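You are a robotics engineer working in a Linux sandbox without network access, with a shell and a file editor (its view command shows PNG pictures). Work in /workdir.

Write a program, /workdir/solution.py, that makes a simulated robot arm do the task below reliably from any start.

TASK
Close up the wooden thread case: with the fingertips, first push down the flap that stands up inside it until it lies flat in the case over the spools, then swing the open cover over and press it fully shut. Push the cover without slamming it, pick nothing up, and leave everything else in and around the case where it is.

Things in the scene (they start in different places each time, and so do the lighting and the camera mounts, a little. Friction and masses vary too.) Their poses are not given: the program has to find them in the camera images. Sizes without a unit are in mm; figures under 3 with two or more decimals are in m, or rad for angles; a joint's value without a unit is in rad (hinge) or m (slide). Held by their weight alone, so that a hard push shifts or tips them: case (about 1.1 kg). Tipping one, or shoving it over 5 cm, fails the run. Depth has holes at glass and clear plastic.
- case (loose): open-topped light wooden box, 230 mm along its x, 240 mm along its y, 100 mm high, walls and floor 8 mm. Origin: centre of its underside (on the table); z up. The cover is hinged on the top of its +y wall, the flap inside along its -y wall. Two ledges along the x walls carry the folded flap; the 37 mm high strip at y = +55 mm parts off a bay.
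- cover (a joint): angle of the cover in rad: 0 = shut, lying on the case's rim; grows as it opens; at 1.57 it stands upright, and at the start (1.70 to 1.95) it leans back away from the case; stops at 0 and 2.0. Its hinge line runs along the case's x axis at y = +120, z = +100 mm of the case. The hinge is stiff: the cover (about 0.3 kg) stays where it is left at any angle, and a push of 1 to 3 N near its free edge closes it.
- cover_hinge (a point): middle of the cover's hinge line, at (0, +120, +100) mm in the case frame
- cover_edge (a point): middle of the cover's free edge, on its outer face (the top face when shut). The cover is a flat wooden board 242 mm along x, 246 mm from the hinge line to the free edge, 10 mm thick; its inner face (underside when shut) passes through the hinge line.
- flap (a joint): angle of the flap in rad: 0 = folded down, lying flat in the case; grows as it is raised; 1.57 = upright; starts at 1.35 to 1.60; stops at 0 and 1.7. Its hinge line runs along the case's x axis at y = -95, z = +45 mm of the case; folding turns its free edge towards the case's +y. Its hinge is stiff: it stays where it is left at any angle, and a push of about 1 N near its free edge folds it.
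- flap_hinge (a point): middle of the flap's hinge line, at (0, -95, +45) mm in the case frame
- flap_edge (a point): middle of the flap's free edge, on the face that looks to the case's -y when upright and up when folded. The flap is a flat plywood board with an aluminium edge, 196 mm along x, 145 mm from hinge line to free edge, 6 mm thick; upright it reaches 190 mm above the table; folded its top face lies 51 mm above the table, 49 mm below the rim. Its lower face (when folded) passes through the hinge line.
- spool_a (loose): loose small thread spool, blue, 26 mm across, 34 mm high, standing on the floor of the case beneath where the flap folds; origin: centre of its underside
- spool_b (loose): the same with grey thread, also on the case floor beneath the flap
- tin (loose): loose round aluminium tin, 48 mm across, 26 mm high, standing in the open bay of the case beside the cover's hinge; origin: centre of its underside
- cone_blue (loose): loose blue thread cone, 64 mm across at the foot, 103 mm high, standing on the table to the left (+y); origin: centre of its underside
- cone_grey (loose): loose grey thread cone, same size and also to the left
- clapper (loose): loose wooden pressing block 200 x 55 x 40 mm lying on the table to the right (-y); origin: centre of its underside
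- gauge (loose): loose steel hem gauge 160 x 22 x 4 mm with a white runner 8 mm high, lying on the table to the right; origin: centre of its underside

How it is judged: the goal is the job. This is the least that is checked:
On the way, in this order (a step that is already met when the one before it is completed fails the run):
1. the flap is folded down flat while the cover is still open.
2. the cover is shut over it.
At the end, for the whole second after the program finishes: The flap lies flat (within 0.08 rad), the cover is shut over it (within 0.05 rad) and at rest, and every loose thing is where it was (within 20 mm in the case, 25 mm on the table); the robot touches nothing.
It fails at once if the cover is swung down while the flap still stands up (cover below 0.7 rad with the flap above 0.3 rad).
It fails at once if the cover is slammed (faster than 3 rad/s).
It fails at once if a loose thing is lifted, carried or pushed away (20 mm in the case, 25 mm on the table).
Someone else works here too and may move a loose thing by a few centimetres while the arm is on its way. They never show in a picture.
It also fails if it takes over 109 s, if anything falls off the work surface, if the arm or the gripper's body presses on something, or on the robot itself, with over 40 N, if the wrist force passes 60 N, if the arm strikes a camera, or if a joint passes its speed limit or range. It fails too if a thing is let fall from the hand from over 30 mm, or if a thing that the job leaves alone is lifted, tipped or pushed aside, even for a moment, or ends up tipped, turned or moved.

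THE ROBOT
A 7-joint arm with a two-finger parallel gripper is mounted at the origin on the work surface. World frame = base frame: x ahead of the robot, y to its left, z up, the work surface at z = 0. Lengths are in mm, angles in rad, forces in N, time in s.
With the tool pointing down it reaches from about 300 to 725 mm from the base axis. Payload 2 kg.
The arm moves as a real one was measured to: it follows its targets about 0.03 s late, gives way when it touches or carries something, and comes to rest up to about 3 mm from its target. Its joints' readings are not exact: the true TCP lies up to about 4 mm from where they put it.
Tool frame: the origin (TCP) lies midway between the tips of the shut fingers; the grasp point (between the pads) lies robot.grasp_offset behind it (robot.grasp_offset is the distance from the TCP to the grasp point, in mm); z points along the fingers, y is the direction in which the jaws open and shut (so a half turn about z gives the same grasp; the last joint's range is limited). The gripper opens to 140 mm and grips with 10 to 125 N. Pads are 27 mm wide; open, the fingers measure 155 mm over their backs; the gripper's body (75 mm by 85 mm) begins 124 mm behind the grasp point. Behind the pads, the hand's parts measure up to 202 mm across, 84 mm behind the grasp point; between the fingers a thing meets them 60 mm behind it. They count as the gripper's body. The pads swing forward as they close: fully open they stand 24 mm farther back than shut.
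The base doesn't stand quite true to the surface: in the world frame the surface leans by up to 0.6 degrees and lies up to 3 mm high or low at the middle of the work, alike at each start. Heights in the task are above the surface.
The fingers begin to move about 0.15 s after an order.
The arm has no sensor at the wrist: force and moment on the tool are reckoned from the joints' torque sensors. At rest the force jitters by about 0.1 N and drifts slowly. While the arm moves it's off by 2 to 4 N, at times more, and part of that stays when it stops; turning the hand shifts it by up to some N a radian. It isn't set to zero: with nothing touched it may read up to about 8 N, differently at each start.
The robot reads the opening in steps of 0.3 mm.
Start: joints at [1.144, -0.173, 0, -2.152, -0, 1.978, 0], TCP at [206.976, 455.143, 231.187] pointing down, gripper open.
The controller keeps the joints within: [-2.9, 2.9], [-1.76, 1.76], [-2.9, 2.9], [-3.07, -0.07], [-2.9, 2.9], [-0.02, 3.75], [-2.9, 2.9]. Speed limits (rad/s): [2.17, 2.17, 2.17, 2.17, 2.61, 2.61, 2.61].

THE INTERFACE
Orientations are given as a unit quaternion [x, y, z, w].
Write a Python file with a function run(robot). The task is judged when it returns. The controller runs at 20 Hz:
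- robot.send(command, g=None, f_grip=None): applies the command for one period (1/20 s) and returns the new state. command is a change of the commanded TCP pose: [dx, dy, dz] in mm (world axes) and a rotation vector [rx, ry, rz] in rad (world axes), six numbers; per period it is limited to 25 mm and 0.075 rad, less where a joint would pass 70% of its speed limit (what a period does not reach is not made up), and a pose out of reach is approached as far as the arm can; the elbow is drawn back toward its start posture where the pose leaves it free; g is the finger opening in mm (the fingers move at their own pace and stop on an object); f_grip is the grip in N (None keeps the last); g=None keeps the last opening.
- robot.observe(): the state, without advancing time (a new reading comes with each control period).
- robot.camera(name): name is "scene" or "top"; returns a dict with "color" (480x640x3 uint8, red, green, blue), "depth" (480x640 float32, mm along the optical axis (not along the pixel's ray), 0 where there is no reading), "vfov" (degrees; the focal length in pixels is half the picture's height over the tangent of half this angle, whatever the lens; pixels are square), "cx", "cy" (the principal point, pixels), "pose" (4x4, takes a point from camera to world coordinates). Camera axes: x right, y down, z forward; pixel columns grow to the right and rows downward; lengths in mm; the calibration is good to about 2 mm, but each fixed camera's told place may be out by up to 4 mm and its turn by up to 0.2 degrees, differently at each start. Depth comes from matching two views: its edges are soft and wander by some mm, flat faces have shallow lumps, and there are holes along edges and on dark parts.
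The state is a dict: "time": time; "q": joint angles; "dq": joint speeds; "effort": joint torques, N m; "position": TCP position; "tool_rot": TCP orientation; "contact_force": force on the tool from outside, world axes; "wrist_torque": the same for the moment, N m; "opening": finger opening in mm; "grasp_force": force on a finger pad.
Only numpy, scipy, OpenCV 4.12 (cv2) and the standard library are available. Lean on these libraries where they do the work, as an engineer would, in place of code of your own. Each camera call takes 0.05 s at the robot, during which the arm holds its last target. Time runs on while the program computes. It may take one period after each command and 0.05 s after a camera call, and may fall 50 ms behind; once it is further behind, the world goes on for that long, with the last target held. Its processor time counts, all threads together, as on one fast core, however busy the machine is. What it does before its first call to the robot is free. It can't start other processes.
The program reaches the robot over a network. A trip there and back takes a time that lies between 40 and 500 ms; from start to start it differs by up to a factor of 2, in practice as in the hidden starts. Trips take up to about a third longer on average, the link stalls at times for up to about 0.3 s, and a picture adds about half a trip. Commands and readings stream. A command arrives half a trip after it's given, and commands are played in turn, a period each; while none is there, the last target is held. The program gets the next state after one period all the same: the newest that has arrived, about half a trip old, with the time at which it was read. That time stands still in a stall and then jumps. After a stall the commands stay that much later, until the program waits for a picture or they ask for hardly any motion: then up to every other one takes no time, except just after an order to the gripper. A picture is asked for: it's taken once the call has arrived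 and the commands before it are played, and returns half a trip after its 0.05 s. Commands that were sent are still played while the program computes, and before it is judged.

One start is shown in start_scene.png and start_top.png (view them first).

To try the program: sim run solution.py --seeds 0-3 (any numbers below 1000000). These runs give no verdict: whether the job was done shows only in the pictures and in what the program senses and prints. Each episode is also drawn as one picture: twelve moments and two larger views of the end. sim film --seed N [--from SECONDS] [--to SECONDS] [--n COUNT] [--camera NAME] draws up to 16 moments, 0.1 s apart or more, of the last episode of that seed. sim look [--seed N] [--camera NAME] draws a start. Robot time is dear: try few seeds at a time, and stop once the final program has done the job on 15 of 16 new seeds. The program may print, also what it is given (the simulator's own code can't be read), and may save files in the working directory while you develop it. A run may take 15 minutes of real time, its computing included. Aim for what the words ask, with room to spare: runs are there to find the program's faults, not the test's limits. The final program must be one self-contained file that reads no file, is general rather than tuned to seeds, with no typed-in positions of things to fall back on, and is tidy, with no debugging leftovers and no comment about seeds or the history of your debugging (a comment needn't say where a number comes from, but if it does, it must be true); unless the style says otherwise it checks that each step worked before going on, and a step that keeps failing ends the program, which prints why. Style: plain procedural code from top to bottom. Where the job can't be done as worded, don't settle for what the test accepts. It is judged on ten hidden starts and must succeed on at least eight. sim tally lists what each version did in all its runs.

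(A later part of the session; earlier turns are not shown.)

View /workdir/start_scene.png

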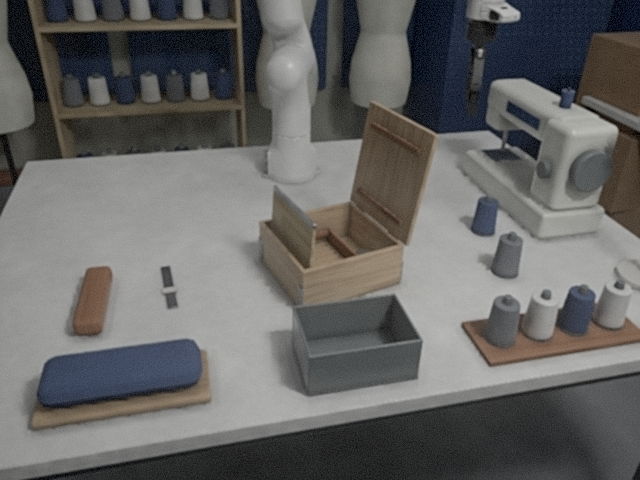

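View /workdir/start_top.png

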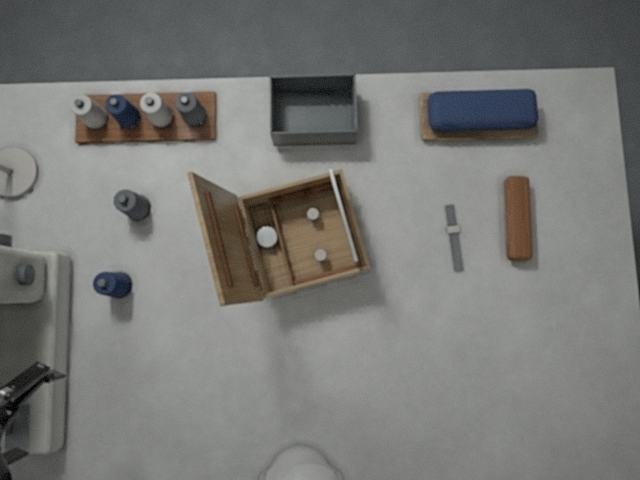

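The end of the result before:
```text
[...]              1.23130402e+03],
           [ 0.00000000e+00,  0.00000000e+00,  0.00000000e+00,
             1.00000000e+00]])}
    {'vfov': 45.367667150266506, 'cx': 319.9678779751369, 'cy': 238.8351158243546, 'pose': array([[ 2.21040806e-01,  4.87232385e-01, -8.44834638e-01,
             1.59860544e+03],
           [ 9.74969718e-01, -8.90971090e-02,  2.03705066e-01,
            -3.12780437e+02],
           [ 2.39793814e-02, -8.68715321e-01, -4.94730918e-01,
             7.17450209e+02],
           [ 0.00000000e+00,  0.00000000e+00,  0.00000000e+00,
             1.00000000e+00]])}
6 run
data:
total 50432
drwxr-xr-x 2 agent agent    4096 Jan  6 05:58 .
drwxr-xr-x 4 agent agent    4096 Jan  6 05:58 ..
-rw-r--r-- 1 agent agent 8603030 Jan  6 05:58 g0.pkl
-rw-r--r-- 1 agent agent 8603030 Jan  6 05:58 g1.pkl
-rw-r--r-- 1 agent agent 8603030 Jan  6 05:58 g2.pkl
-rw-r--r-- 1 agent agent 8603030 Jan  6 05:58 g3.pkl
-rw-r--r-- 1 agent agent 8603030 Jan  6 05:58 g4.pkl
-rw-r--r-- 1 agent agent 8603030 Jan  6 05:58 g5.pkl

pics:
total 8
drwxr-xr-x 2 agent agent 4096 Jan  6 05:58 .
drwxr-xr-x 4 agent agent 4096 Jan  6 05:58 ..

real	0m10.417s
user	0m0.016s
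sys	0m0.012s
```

```bash
cd /workdir; cat > v.py <<'E'
import pickle,numpy as np,cv2
def cloud(c):
    f=240/np.tan(np.radians(c['vfov'])/2)
    v,u=np.mgrid[:480,:640]; d=c['depth']
    P=np.stack([(u-c['cx'])*d/f,(v-c['cy'])*d/f,d],-1)
    return P@c['pose'][:3,:3].T+c['pose'][:3,3], d>0
if __name__=='__main__':
  for n in('top','scene'):
    ims=[];hs=[]
    for i in range(6):
        c=pickle.load(open(f'data/g{i}.pkl','rb'))[n][0]
        ims.append(c['color'][...,::-1])
        P,ok=cloud(c)
        h=cv2.applyColorMap(np.clip((P[...,2]+20)/400*255,0,255).astype('u1'),cv2.COLORMAP_TURBO);h[~ok]=0
        hs.append(h)
    cv2.imwrite(f'm_{n}.png',np.vstack([np.hstack(ims[:3]),np.hstack(ims[3:]),np.hstack(hs[:3]),np.hstack(hs[3:])]))
E
python3 v.py
```

View /workdir/m_top.png

View /workdir/m_scene.png

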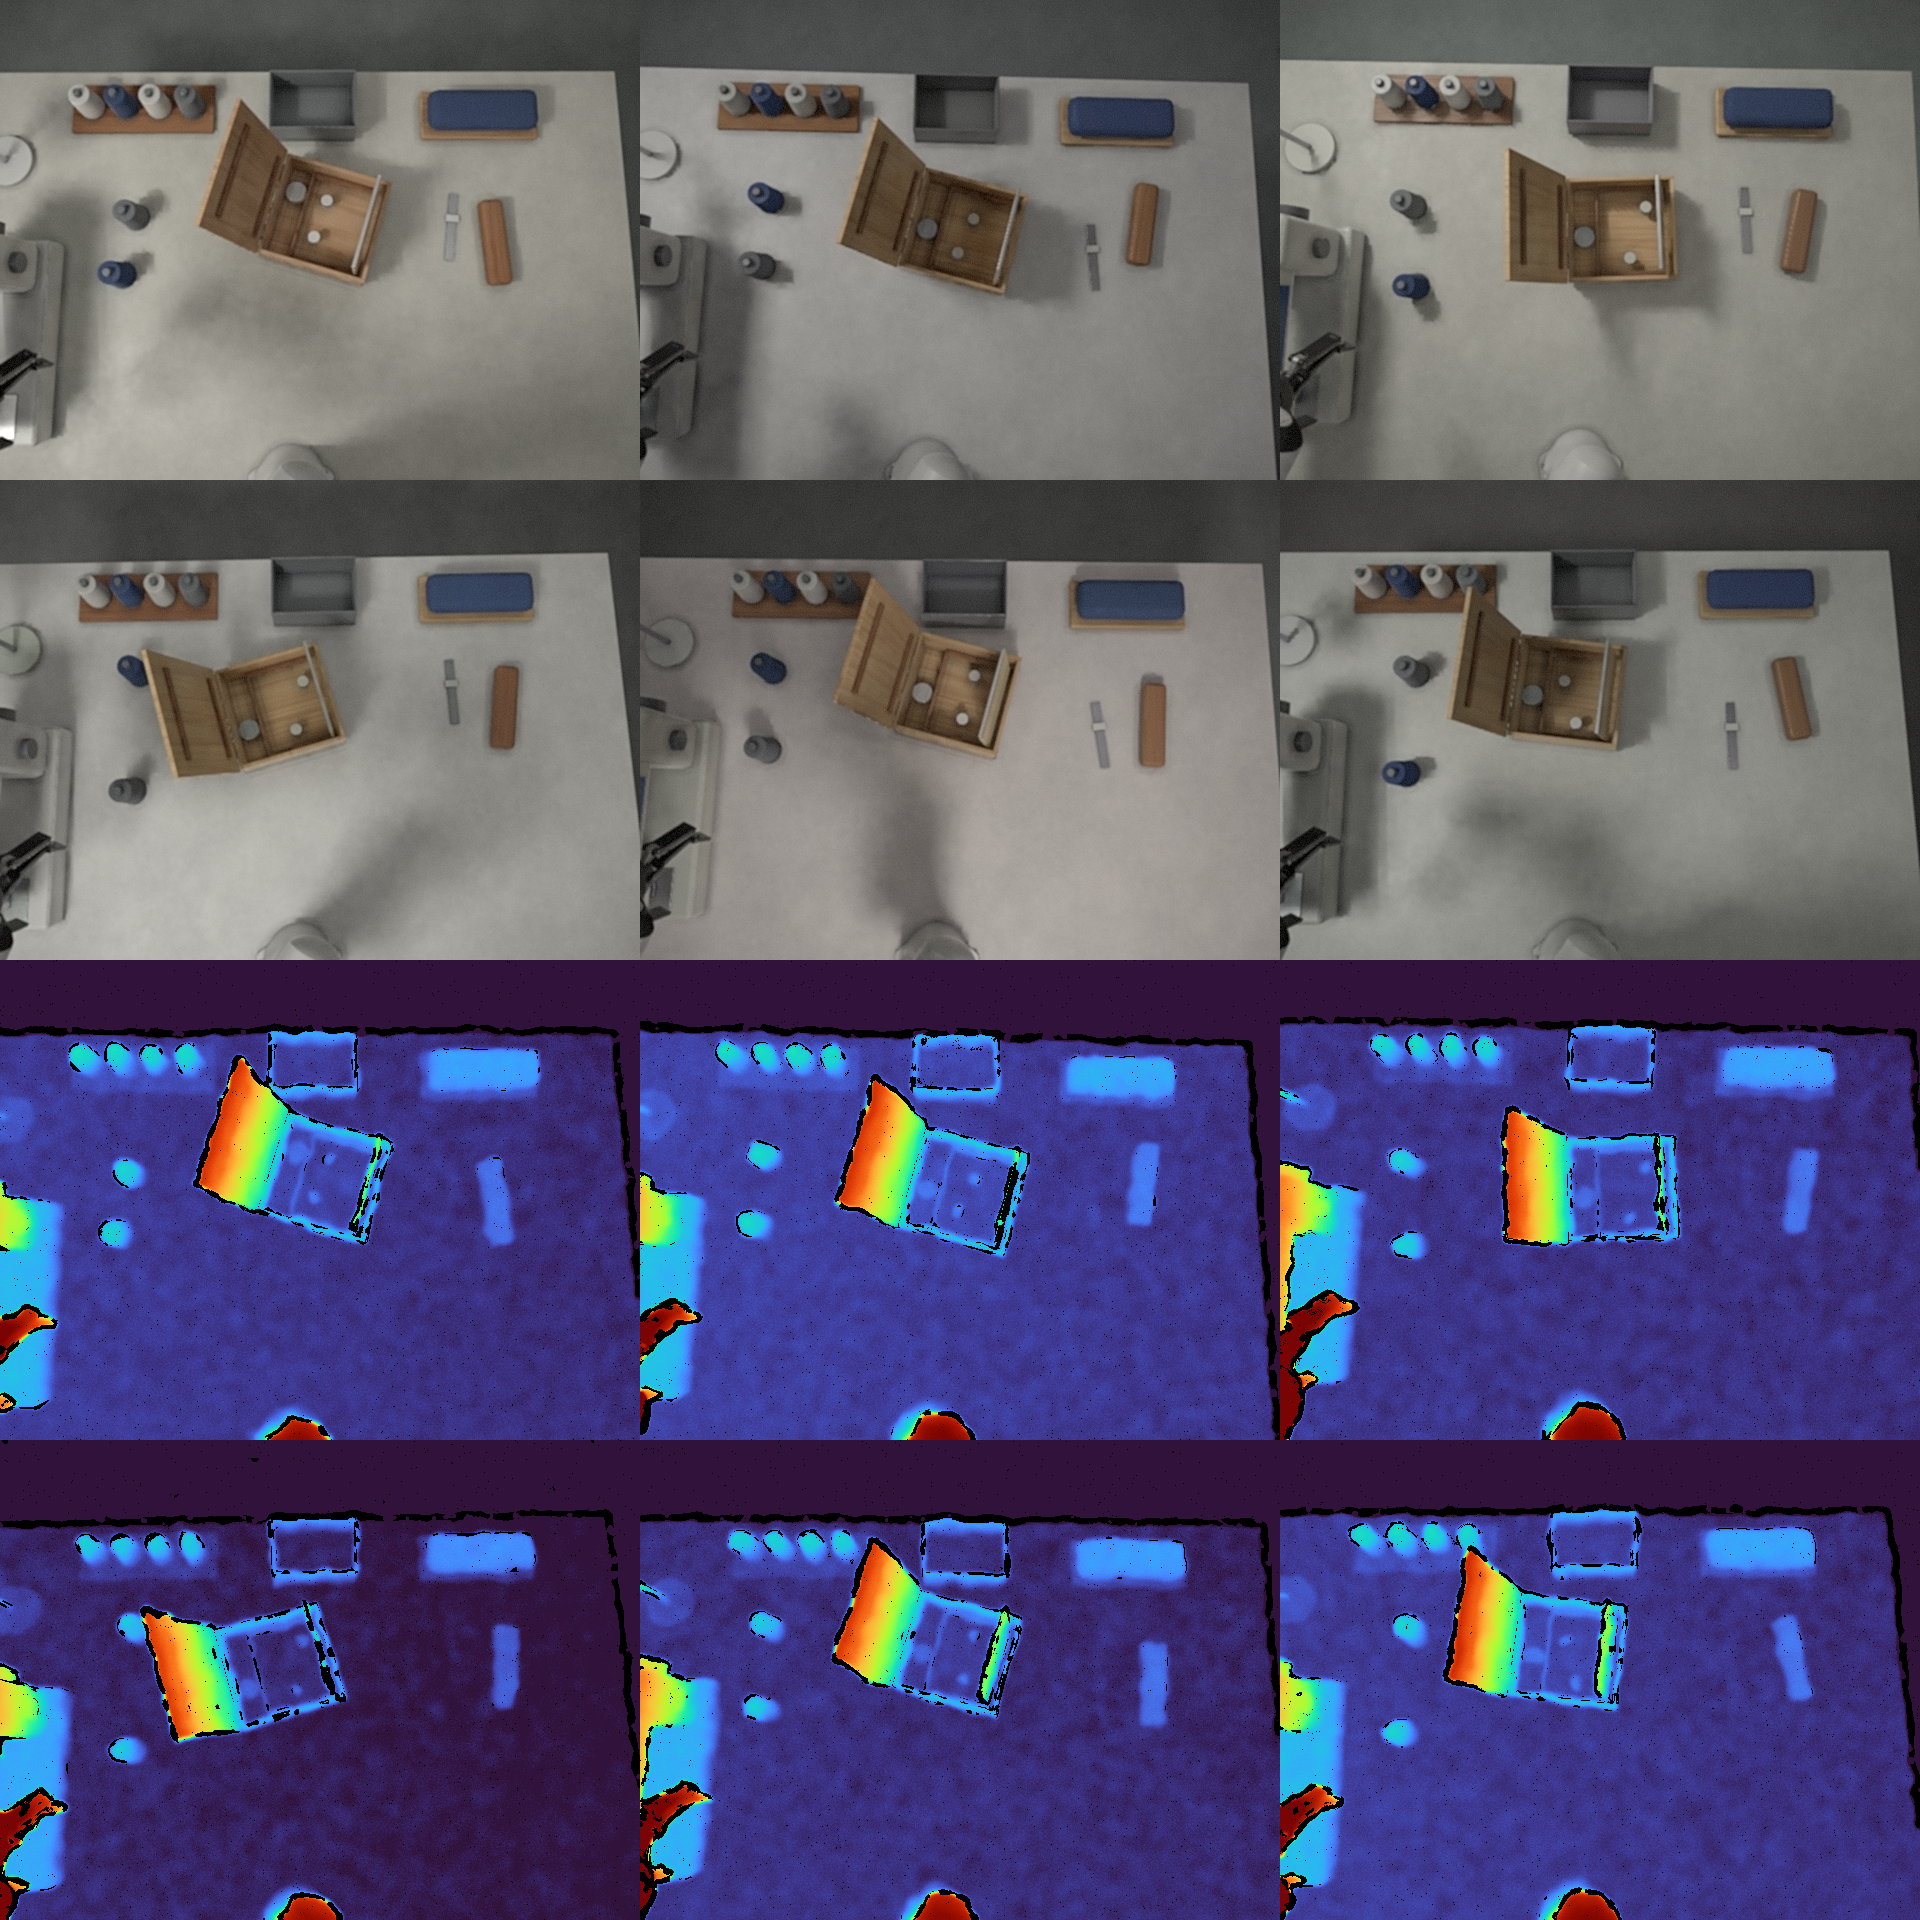

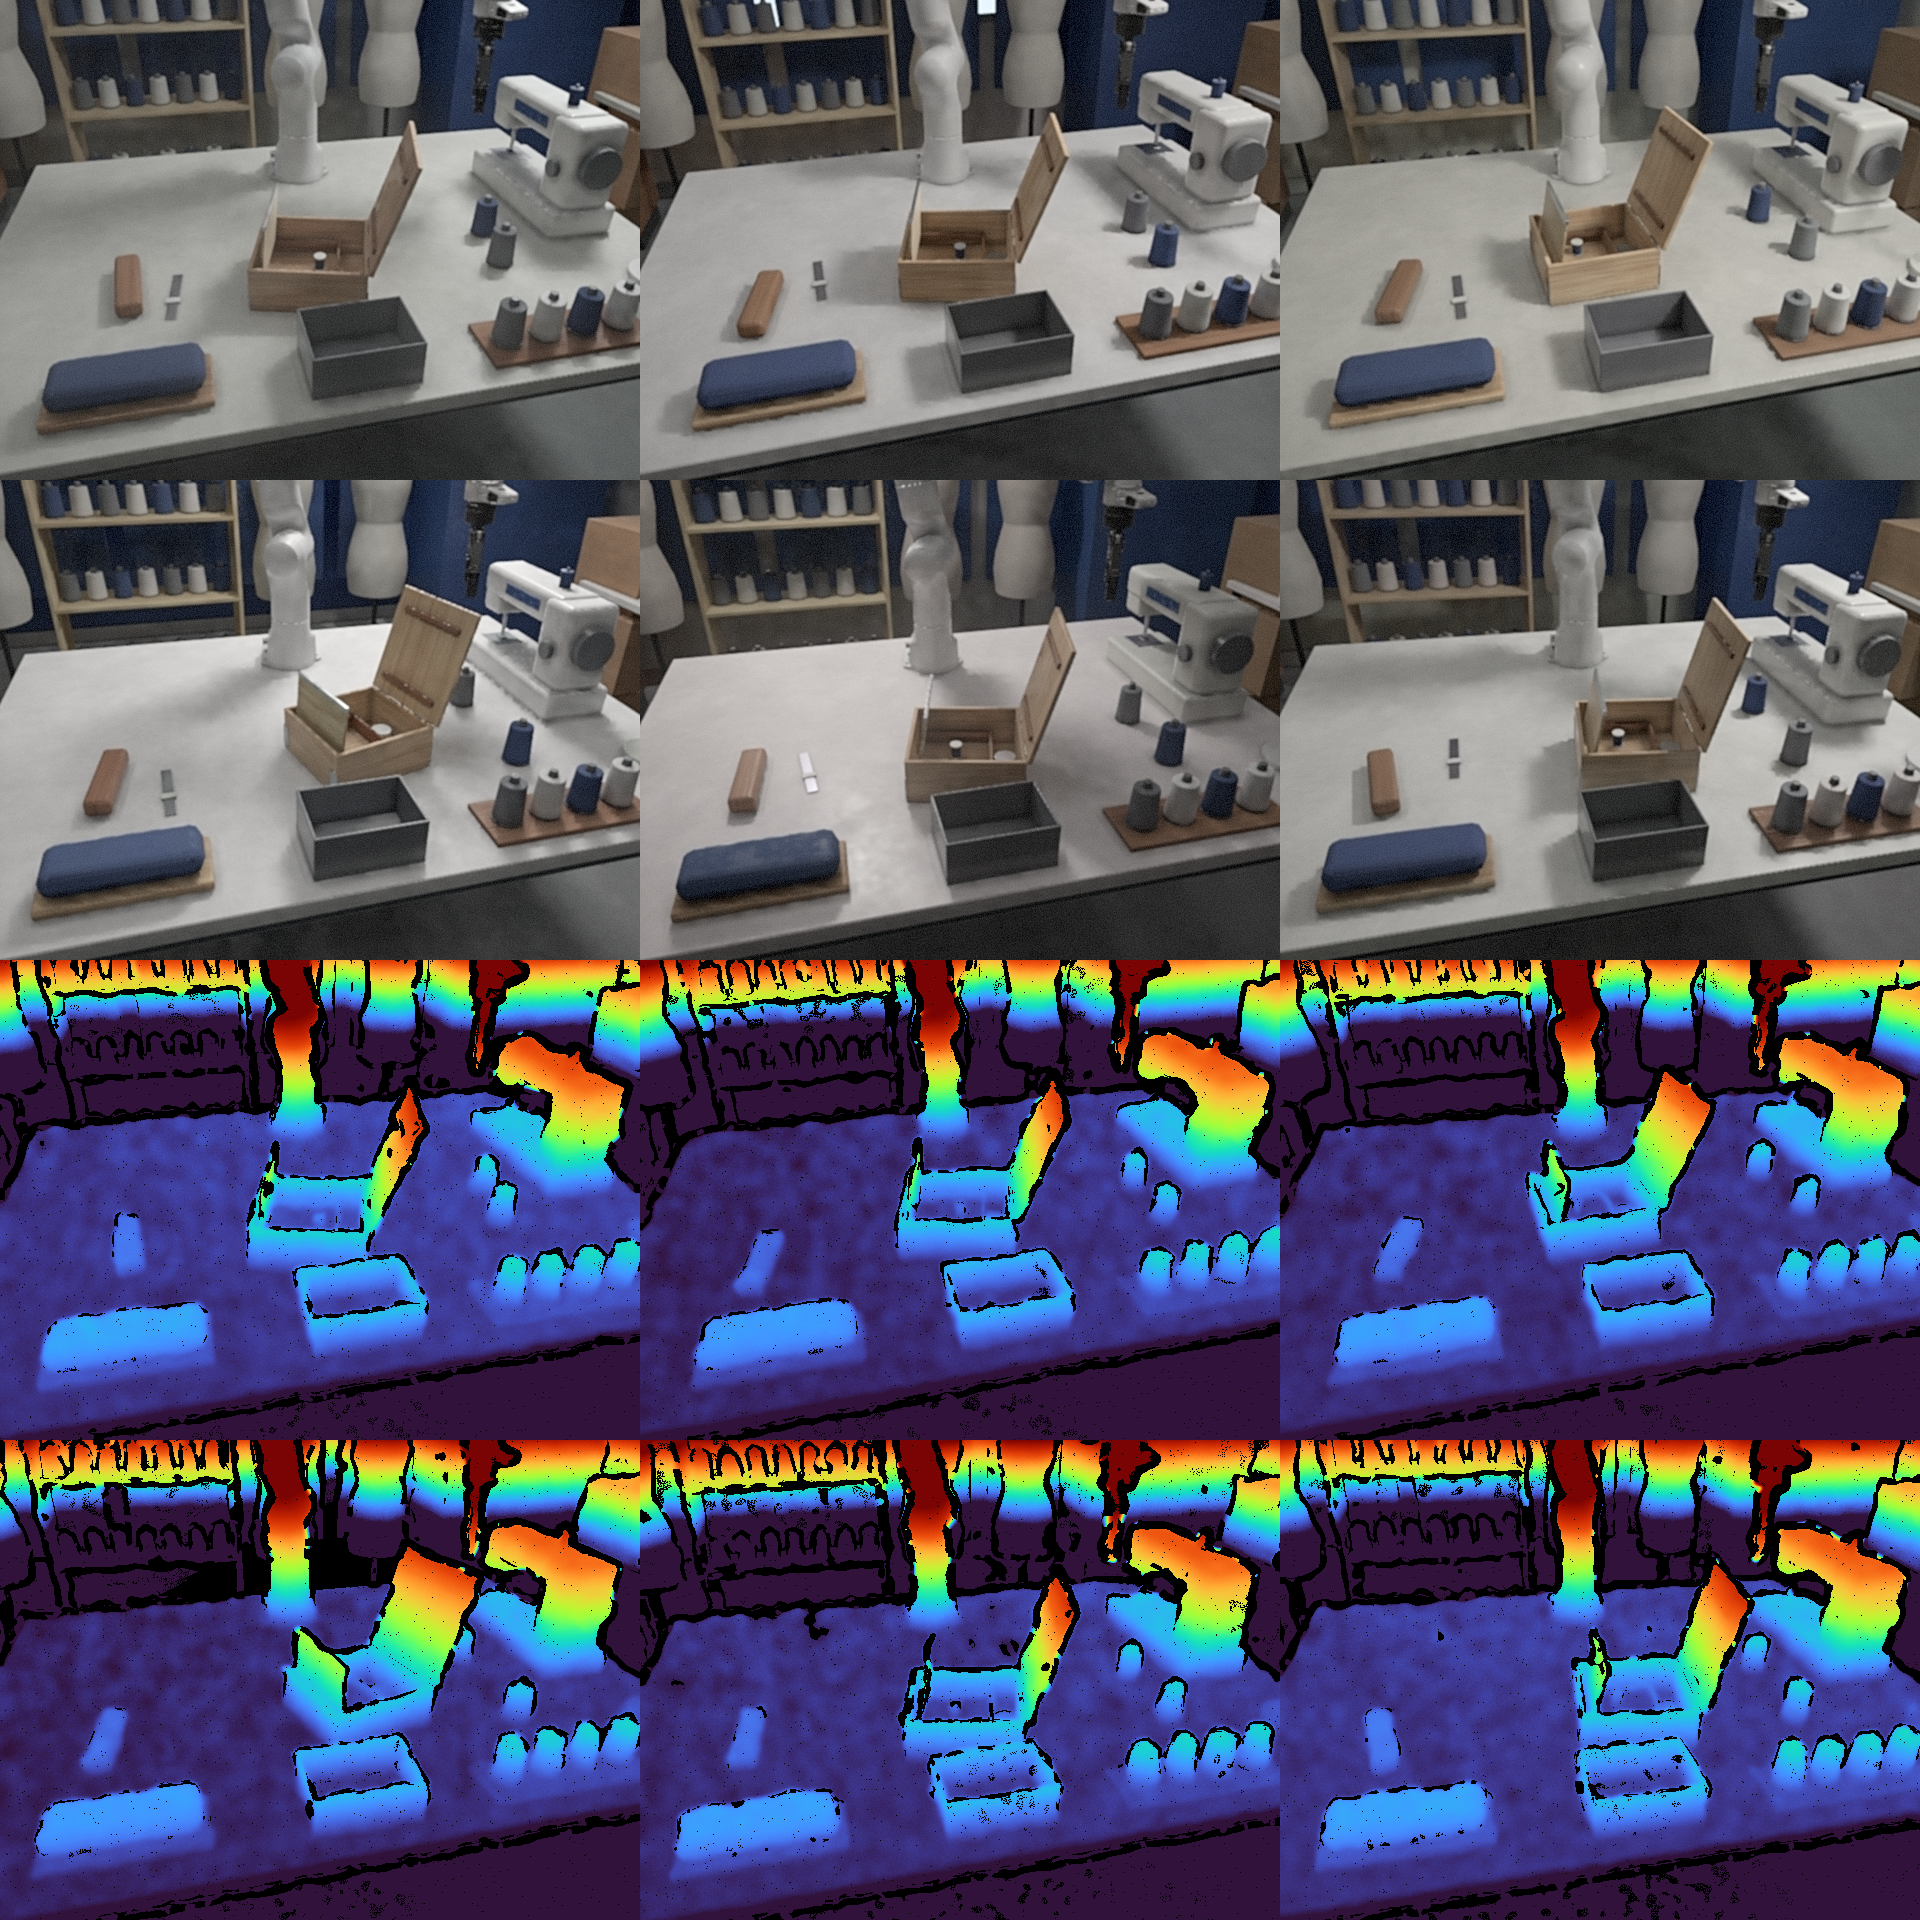

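```bash
cd /workdir; cat > v2.py <<'E'
import pickle,numpy as np,cv2
from v import cloud
rows=[]
for i in range(6):
    d=pickle.load(open(f'data/g{i}.pkl','rb'))
    ims=[]
    for n in('top','scene'):
        c=d[n][0];P,ok=cloud(c)
        m=ok&(abs(P[...,2])<15)&(P[...,0]>200)&(P[...,0]<850)&(abs(P[...,1])<450)
        Q=P[m]
        for k in range(4):
            A=np.c_[Q[:,0]-570,Q[:,1],np.ones(len(Q))];w=np.linalg.lstsq(A,Q[:,2],rcond=None)[0];r=Q[:,2]-A@w;Q=Q[abs(r)<2.5*r.std()]
        col=cv2.GaussianBlur(c['color'],(3,3),0).astype('f4')
        t=np.median(col[m],0)
        print(i,n,w.round(4),r.std().round(2),t, np.std((d[n][0]['depth']-d[n][1]['depth'])[m&(d[n][1]['depth']>0)]))
        col=col/t
        ch=(col[...,0]-col[...,2])/(col.sum(-1)+1e-3)
        h=cv2.applyColorMap(np.clip(ch/0.3*255,0,255).astype('u1'),cv2.COLORMAP_TURBO)
        ims.append(h[60:340,140:500])
    rows.append(np.vstack(ims))
cv2.imwrite('a.png',np.vstack([np.hstack(rows[:3]),np.hstack(rows[3:])]))
c=pickle.load(open('data/g3.pkl','rb'));
cv2.imwrite('b.png',np.hstack([cv2.resize(c['top'][0]['color'][130:330,130:370,::-1],None,fx=4,fy=4,interpolation=cv2.INTER_CUBIC),cv2.resize(c['scene'][0]['color'][100:300,270:510,::-1],None,fx=4,fy=4,interpolation=cv2.INTER_CUBIC)]))
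E
python3 v2.py
```

View /workdir/a.png

View /workdir/b.png

```text
0 top [ 0.0006  0.0067 -0.4866] 3.42 [147. 144. 135.] 3.9483817
0 scene [-0.0074  0.0069  2.9505] 3.34 [163. 163. 158.] 5.683353
1 top [1.9000e-03 5.6000e-03 4.1026e+00] 3.31 [138. 137. 133.] 3.998815
1 scene [-1.3000e-03  1.0500e-02 -3.1506e+00] 3.43 [176. 174. 171.] 6.1841717
2 top [-1.00e-04  3.10e-03 -1.63e+00] 3.55 [146. 144. 135.] 4.1617737
2 scene [ 2.000e-04  5.400e-03 -3.048e+00] 3.55 [176. 174. 166.] 5.955308
3 top [ 2.4000e-03  5.3000e-03 -1.0487e+01] 3.14 [143. 141. 136.] 4.5703278
3 scene [-5.0000e-04  9.3000e-03 -5.4153e+00] 3.15 [170. 169. 168.] 5.8496566
4 top [-4.0000e-04  5.5000e-03 -4.5806e+00] 3.54 [149. 143. 138.] 4.223565
4 scene [-0.0035  0.0074 -1.9155] 3.38 [181. 176. 175.] 6.071098
5 top [0.0015 0.0069 0.3366] 3.37 [138. 138. 132.] 4.038027
5 scene [-0.0071  0.0051  1.543 ] 3.3 [178. 177. 173.] 5.7518744
```

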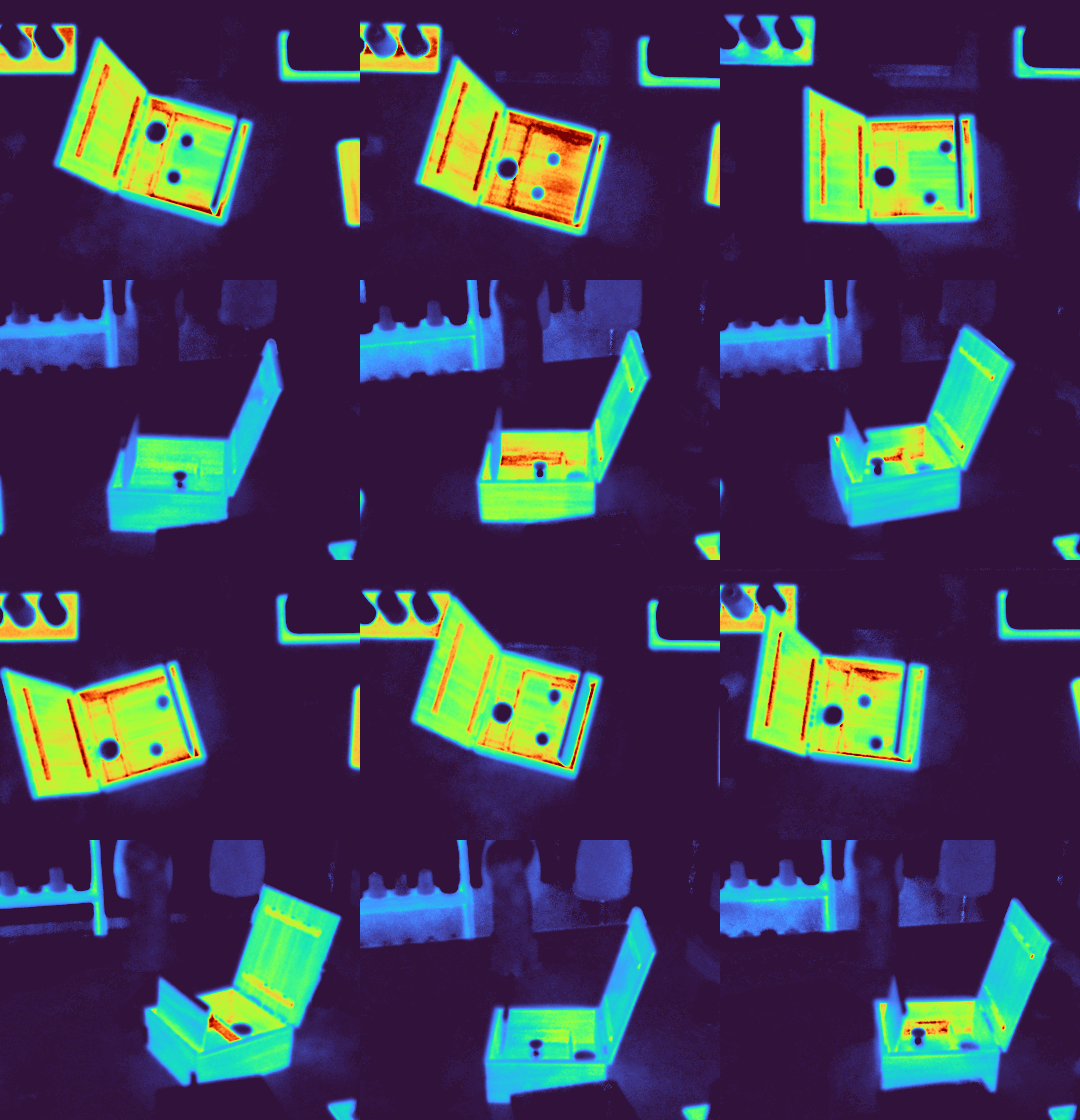

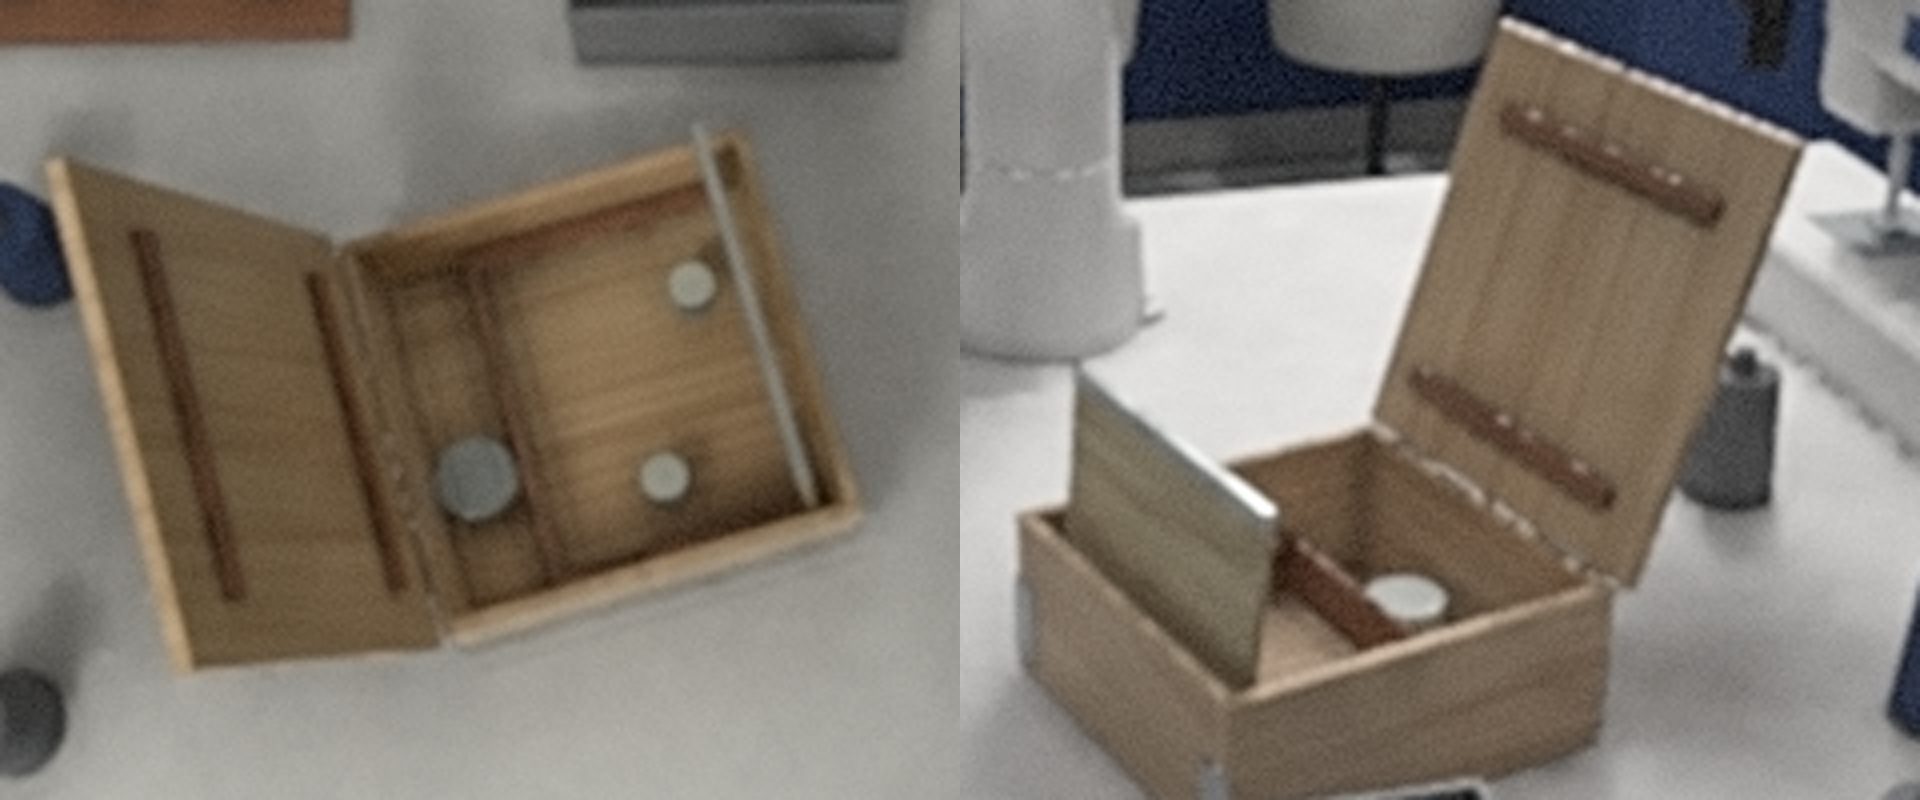

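```bash
cd /workdir; cat > per.py <<'E'
import cv2
import numpy as np
from scipy.optimize import least_squares
from scipy.spatial.transform import Rotation

# The case, in its own frame (mm).
CASE_HALF = np.array([115.0, 120.0])
CASE_HEIGHT, WALL = 100.0, 8.0
COVER = dict(hinge=(120.0, 100.0), way=-1, half_width=121.0, length=246.0, thick=10.0)
FLAP = dict(hinge=(-95.0, 45.0), way=1, half_width=98.0, length=145.0, thick=6.0)


def wood_points(picture):
    """World points on wood-coloured things, with z measured from the table."""
    depth, pose = picture["depth"], picture["pose"]
    focal = depth.shape[0] / 2 / np.tan(np.radians(picture["vfov"]) / 2)
    v, u = np.nonzero(depth > 0)
    rays = np.c_[(u - picture["cx"]) / focal, (v - picture["cy"]) / focal, np.ones(len(u))]
    points = (rays * depth[v, u, None]) @ pose[:3, :3].T + pose[:3, 3]
    near = (points[:, 0] > 150) & (np.hypot(points[:, 0], points[:, 1]) < 950) & (points[:, 2] > -40)
    points = points[near]
    colours = cv2.GaussianBlur(picture["color"], (3, 3), 0)[v[near], u[near]].astype(float)

    design = np.c_[points[:, :2], np.ones(len(points))]
    table = np.flatnonzero(np.abs(points[:, 2]) < 25)[::10]
    for tolerance in (12, 8, 8):
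        plane = np.linalg.lstsq(design[table], points[table, 2], rcond=None)[0]
        table = table[np.abs(design[table] @ plane - points[table, 2]) < tolerance]
    points[:, 2] -= design @ plane

    colours /= np.median(colours[table], axis=0)
    warmth = (colours[:, 0] - colours[:, 2]) / (colours.sum(axis=1) + 0.1)
    return points[(warmth > 0.045) & (points[:, 2] < 380)]


def to_case(points, case):
    return (points - [case[0], case[1], 0]) @ Rotation.from_euler("z", case[2]).as_matrix()


def box_distance(points, low, high):
    beyond = np.maximum(np.subtract(low, points), np.subtract(points, high))
    return np.linalg.norm(np.maximum(beyond, 0), axis=1) + np.minimum(beyond.max(axis=1), 0)


def board_distance(local, board, angle):
    y = board["way"] * (local[:, 1] - board["hinge"][0])
    z = local[:, 2] - board["hinge"][1]
    c, s = np.cos(angle), np.sin(angle)
    return box_distance(np.c_[local[:, 0], c * y + s * z, c * z - s * y],
                        [-board["half_width"], 0, 0], [board["half_width"], board["length"], board["thick"]])


def body_distance(local):
    outer = box_distance(local, [*-CASE_HALF, 0], [*CASE_HALF, CASE_HEIGHT])
    hollow = box_distance(local, [*(WALL - CASE_HALF), WALL], [*(CASE_HALF - WALL), 1000])
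    return np.maximum(outer, -hollow)


def misfit(model, points):
    local = to_case(points, model)
    return np.abs(np.minimum.reduce([body_distance(local), board_distance(local, COVER, model[3]),
                              board_distance(local, FLAP, model[4])]))

def thin(points,n):
    return points[np.linspace(0,len(points)-1,min(n,len(points))).astype(int)]

def fit(model,points,scale):
    return least_squares(misfit,model,args=(points,),loss='cauchy',f_scale=scale,x_scale=[1,1,.01,.01,.01],max_nfev=25)

def first(top):
    high=top[top[:,2]>200]
    high=high[np.linalg.norm(high-np.median(high,0),axis=1)<180]
    c=high.mean(0); n=np.linalg.svd(high-c,full_matrices=False)[2][2]
    n*=np.sign(n[2])
    yaw=np.arctan2(n[0],-n[1]); ang=np.pi/2+np.arcsin(n[2])
    back=120-(c[2]-100)/np.tan(ang)
    return np.array([c[0]+back*np.sin(yaw),c[1]-back*np.cos(yaw),yaw,ang,1.5])
E
cat > t.py <<'E'
from per import *
import pickle,time
np.set_printoptions(precision=3,suppress=True)
rows=[]
for i in range(6):
  d=pickle.load(open(f'data/g{i}.pkl','rb'))
  for k in range(2):
    t=time.process_time()
    T,S=[wood_points(d[n][k]) for n in('top','scene')]
    m0=first(T)
    def sel(P):
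        L=to_case(P,m0); return P[(abs(L[:,0])<170)&(L[:,1]>-170)&(L[:,1]<270)&(L[:,2]>25)]
    T,S=sel(T),sel(S)
    m=fit(m0,np.r_[thin(T,1500),thin(S,1500)],4).x
    print(i,m0,m,round(time.process_time()-t,2),fit(m,thin(T,1500),4).x,fit(m,thin(S,1500),4).x, (misfit(m,np.r_[T,S])<8).mean())
  ims=[]
  for a,b in((1,2),(0,2),(1,0)):
    im=np.zeros((600,620,3),'u1')
    def px(p): return (int(p[0]*1.4+240),int((590 if b==2 else 300)-p[1]*1.4))
    for P,col in((T,(0,255,0)),(S,(0,128,255))):
        for p in to_case(P,m): cv2.circle(im,px(p[[a,b]]),0,col)
    lo=np.array([-115,-120,0]);hi=np.array([115,120,100])
    cv2.rectangle(im,px(lo[[a,b]]),px(hi[[a,b]]),(255,255,255))
    if (a,b)==(1,2):
        cv2.line(im,px((120,100)),px((120-246*np.cos(m[3]),100+246*np.sin(m[3]))),(255,255,255))
        cv2.line(im,px((-95,45)),px((-95+145*np.cos(m[4]),45+145*np.sin(m[4]))),(255,255,255))
    ims.append(im)
  rows.append(np.hstack(ims))
cv2.imwrite('a.png',np.vstack([rows[0],rows[3],rows[4]]))
E
python3 t.py
```

View /workdir/a.png

```text
0 [568.199 -76.156  -0.281   1.882   1.5  ] [564.901 -78.367  -0.288   1.886   1.466] 0.65 [568.797 -77.467  -0.287   1.881   1.475] [563.512 -82.007  -0.282   1.892   1.461] 0.9317856648359256
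0 [563.12  -73.162  -0.305   1.874   1.5  ] [561.79  -76.87   -0.314   1.882   1.462] 0.57 [562.891 -74.45   -0.302   1.873   1.493] [561.09  -80.586  -0.293   1.89    1.454] 0.9292068545743983
1 [540.496 -76.79   -0.249   1.93    1.5  ] [541.426 -74.35   -0.241   1.911   1.483] 0.59 [543.356 -74.884  -0.243   1.909   1.482] [540.894 -74.789  -0.237   1.919   1.476] 0.9360179397872036
1 [542.42  -75.891  -0.241   1.925   1.5  ] [541.746 -73.391  -0.239   1.908   1.482] 0.6 [543.386 -73.392  -0.242   1.905   1.512] [540.702 -74.32   -0.23    1.917   1.45 ] 0.9312829440495188
2 [527.422 -88.772   0.063   1.947   1.5  ] [527.267 -85.94    0.056   1.929   1.389] 0.58 [527.665 -86.408   0.059   1.93    1.392] [526.341 -85.669   0.058   1.939   1.39 ] 0.9376746902507196
2 [524.415 -88.465   0.052   1.946   1.5  ] [526.767 -86.511   0.057   1.933   1.394] 0.61 [526.621 -86.172   0.055   1.929   1.396] [527.129 -87.292   0.061   1.944   1.391] 0.9361879721213638
3 [551.58   40.142   0.266   1.883   1.5  ] [556.997  31.731   0.277   1.88    1.518] 0.78 [556.928  36.633   0.259   1.854   1.486] [555.628  30.949   0.285   1.883   1.513] 0.9341835653218399
3 [551.556  35.144   0.265   1.903   1.5  ] [556.741  30.231   0.274   1.885   1.509] 0.63 [558.908  30.899   0.268   1.882   1.386] [555.844  30.017   0.28    1.888   1.509] 0.9345210795554771
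4 [580.86  -40.474  -0.26    1.854   1.5  ] [584.797 -39.752  -0.249   1.838   1.469] 0.67 [584.602 -40.533  -0.256   1.843   1.463] [585.198 -38.148  -0.236   1.826   1.447] 0.9303381642512077
4 [586.38  -40.781  -0.245   1.847   1.5  ] [583.954 -40.418  -0.246   1.842   1.459] 0.47 [584.074 -40.807  -0.253   1.845   1.456] [583.932 -39.732  -0.237   1.837   1.538] 0.9302148335159339
5 [575.767   9.12   -0.119   1.806   1.5  ] [577.85    5.626  -0.123   1.806   1.414] 0.56 [575.763   6.837  -0.123   1.811   1.428] [577.958   5.15   -0.127   1.789   1.365] 0.9183387179051182
5 [574.431   7.666  -0.125   1.814   1.5  ] [578.313   5.78   -0.131   1.798   1.407] 0.62 [574.727   7.144  -0.137   1.805   1.419] [579.669   2.519  -0.129   1.803   1.333] 0.9172139719723907
```

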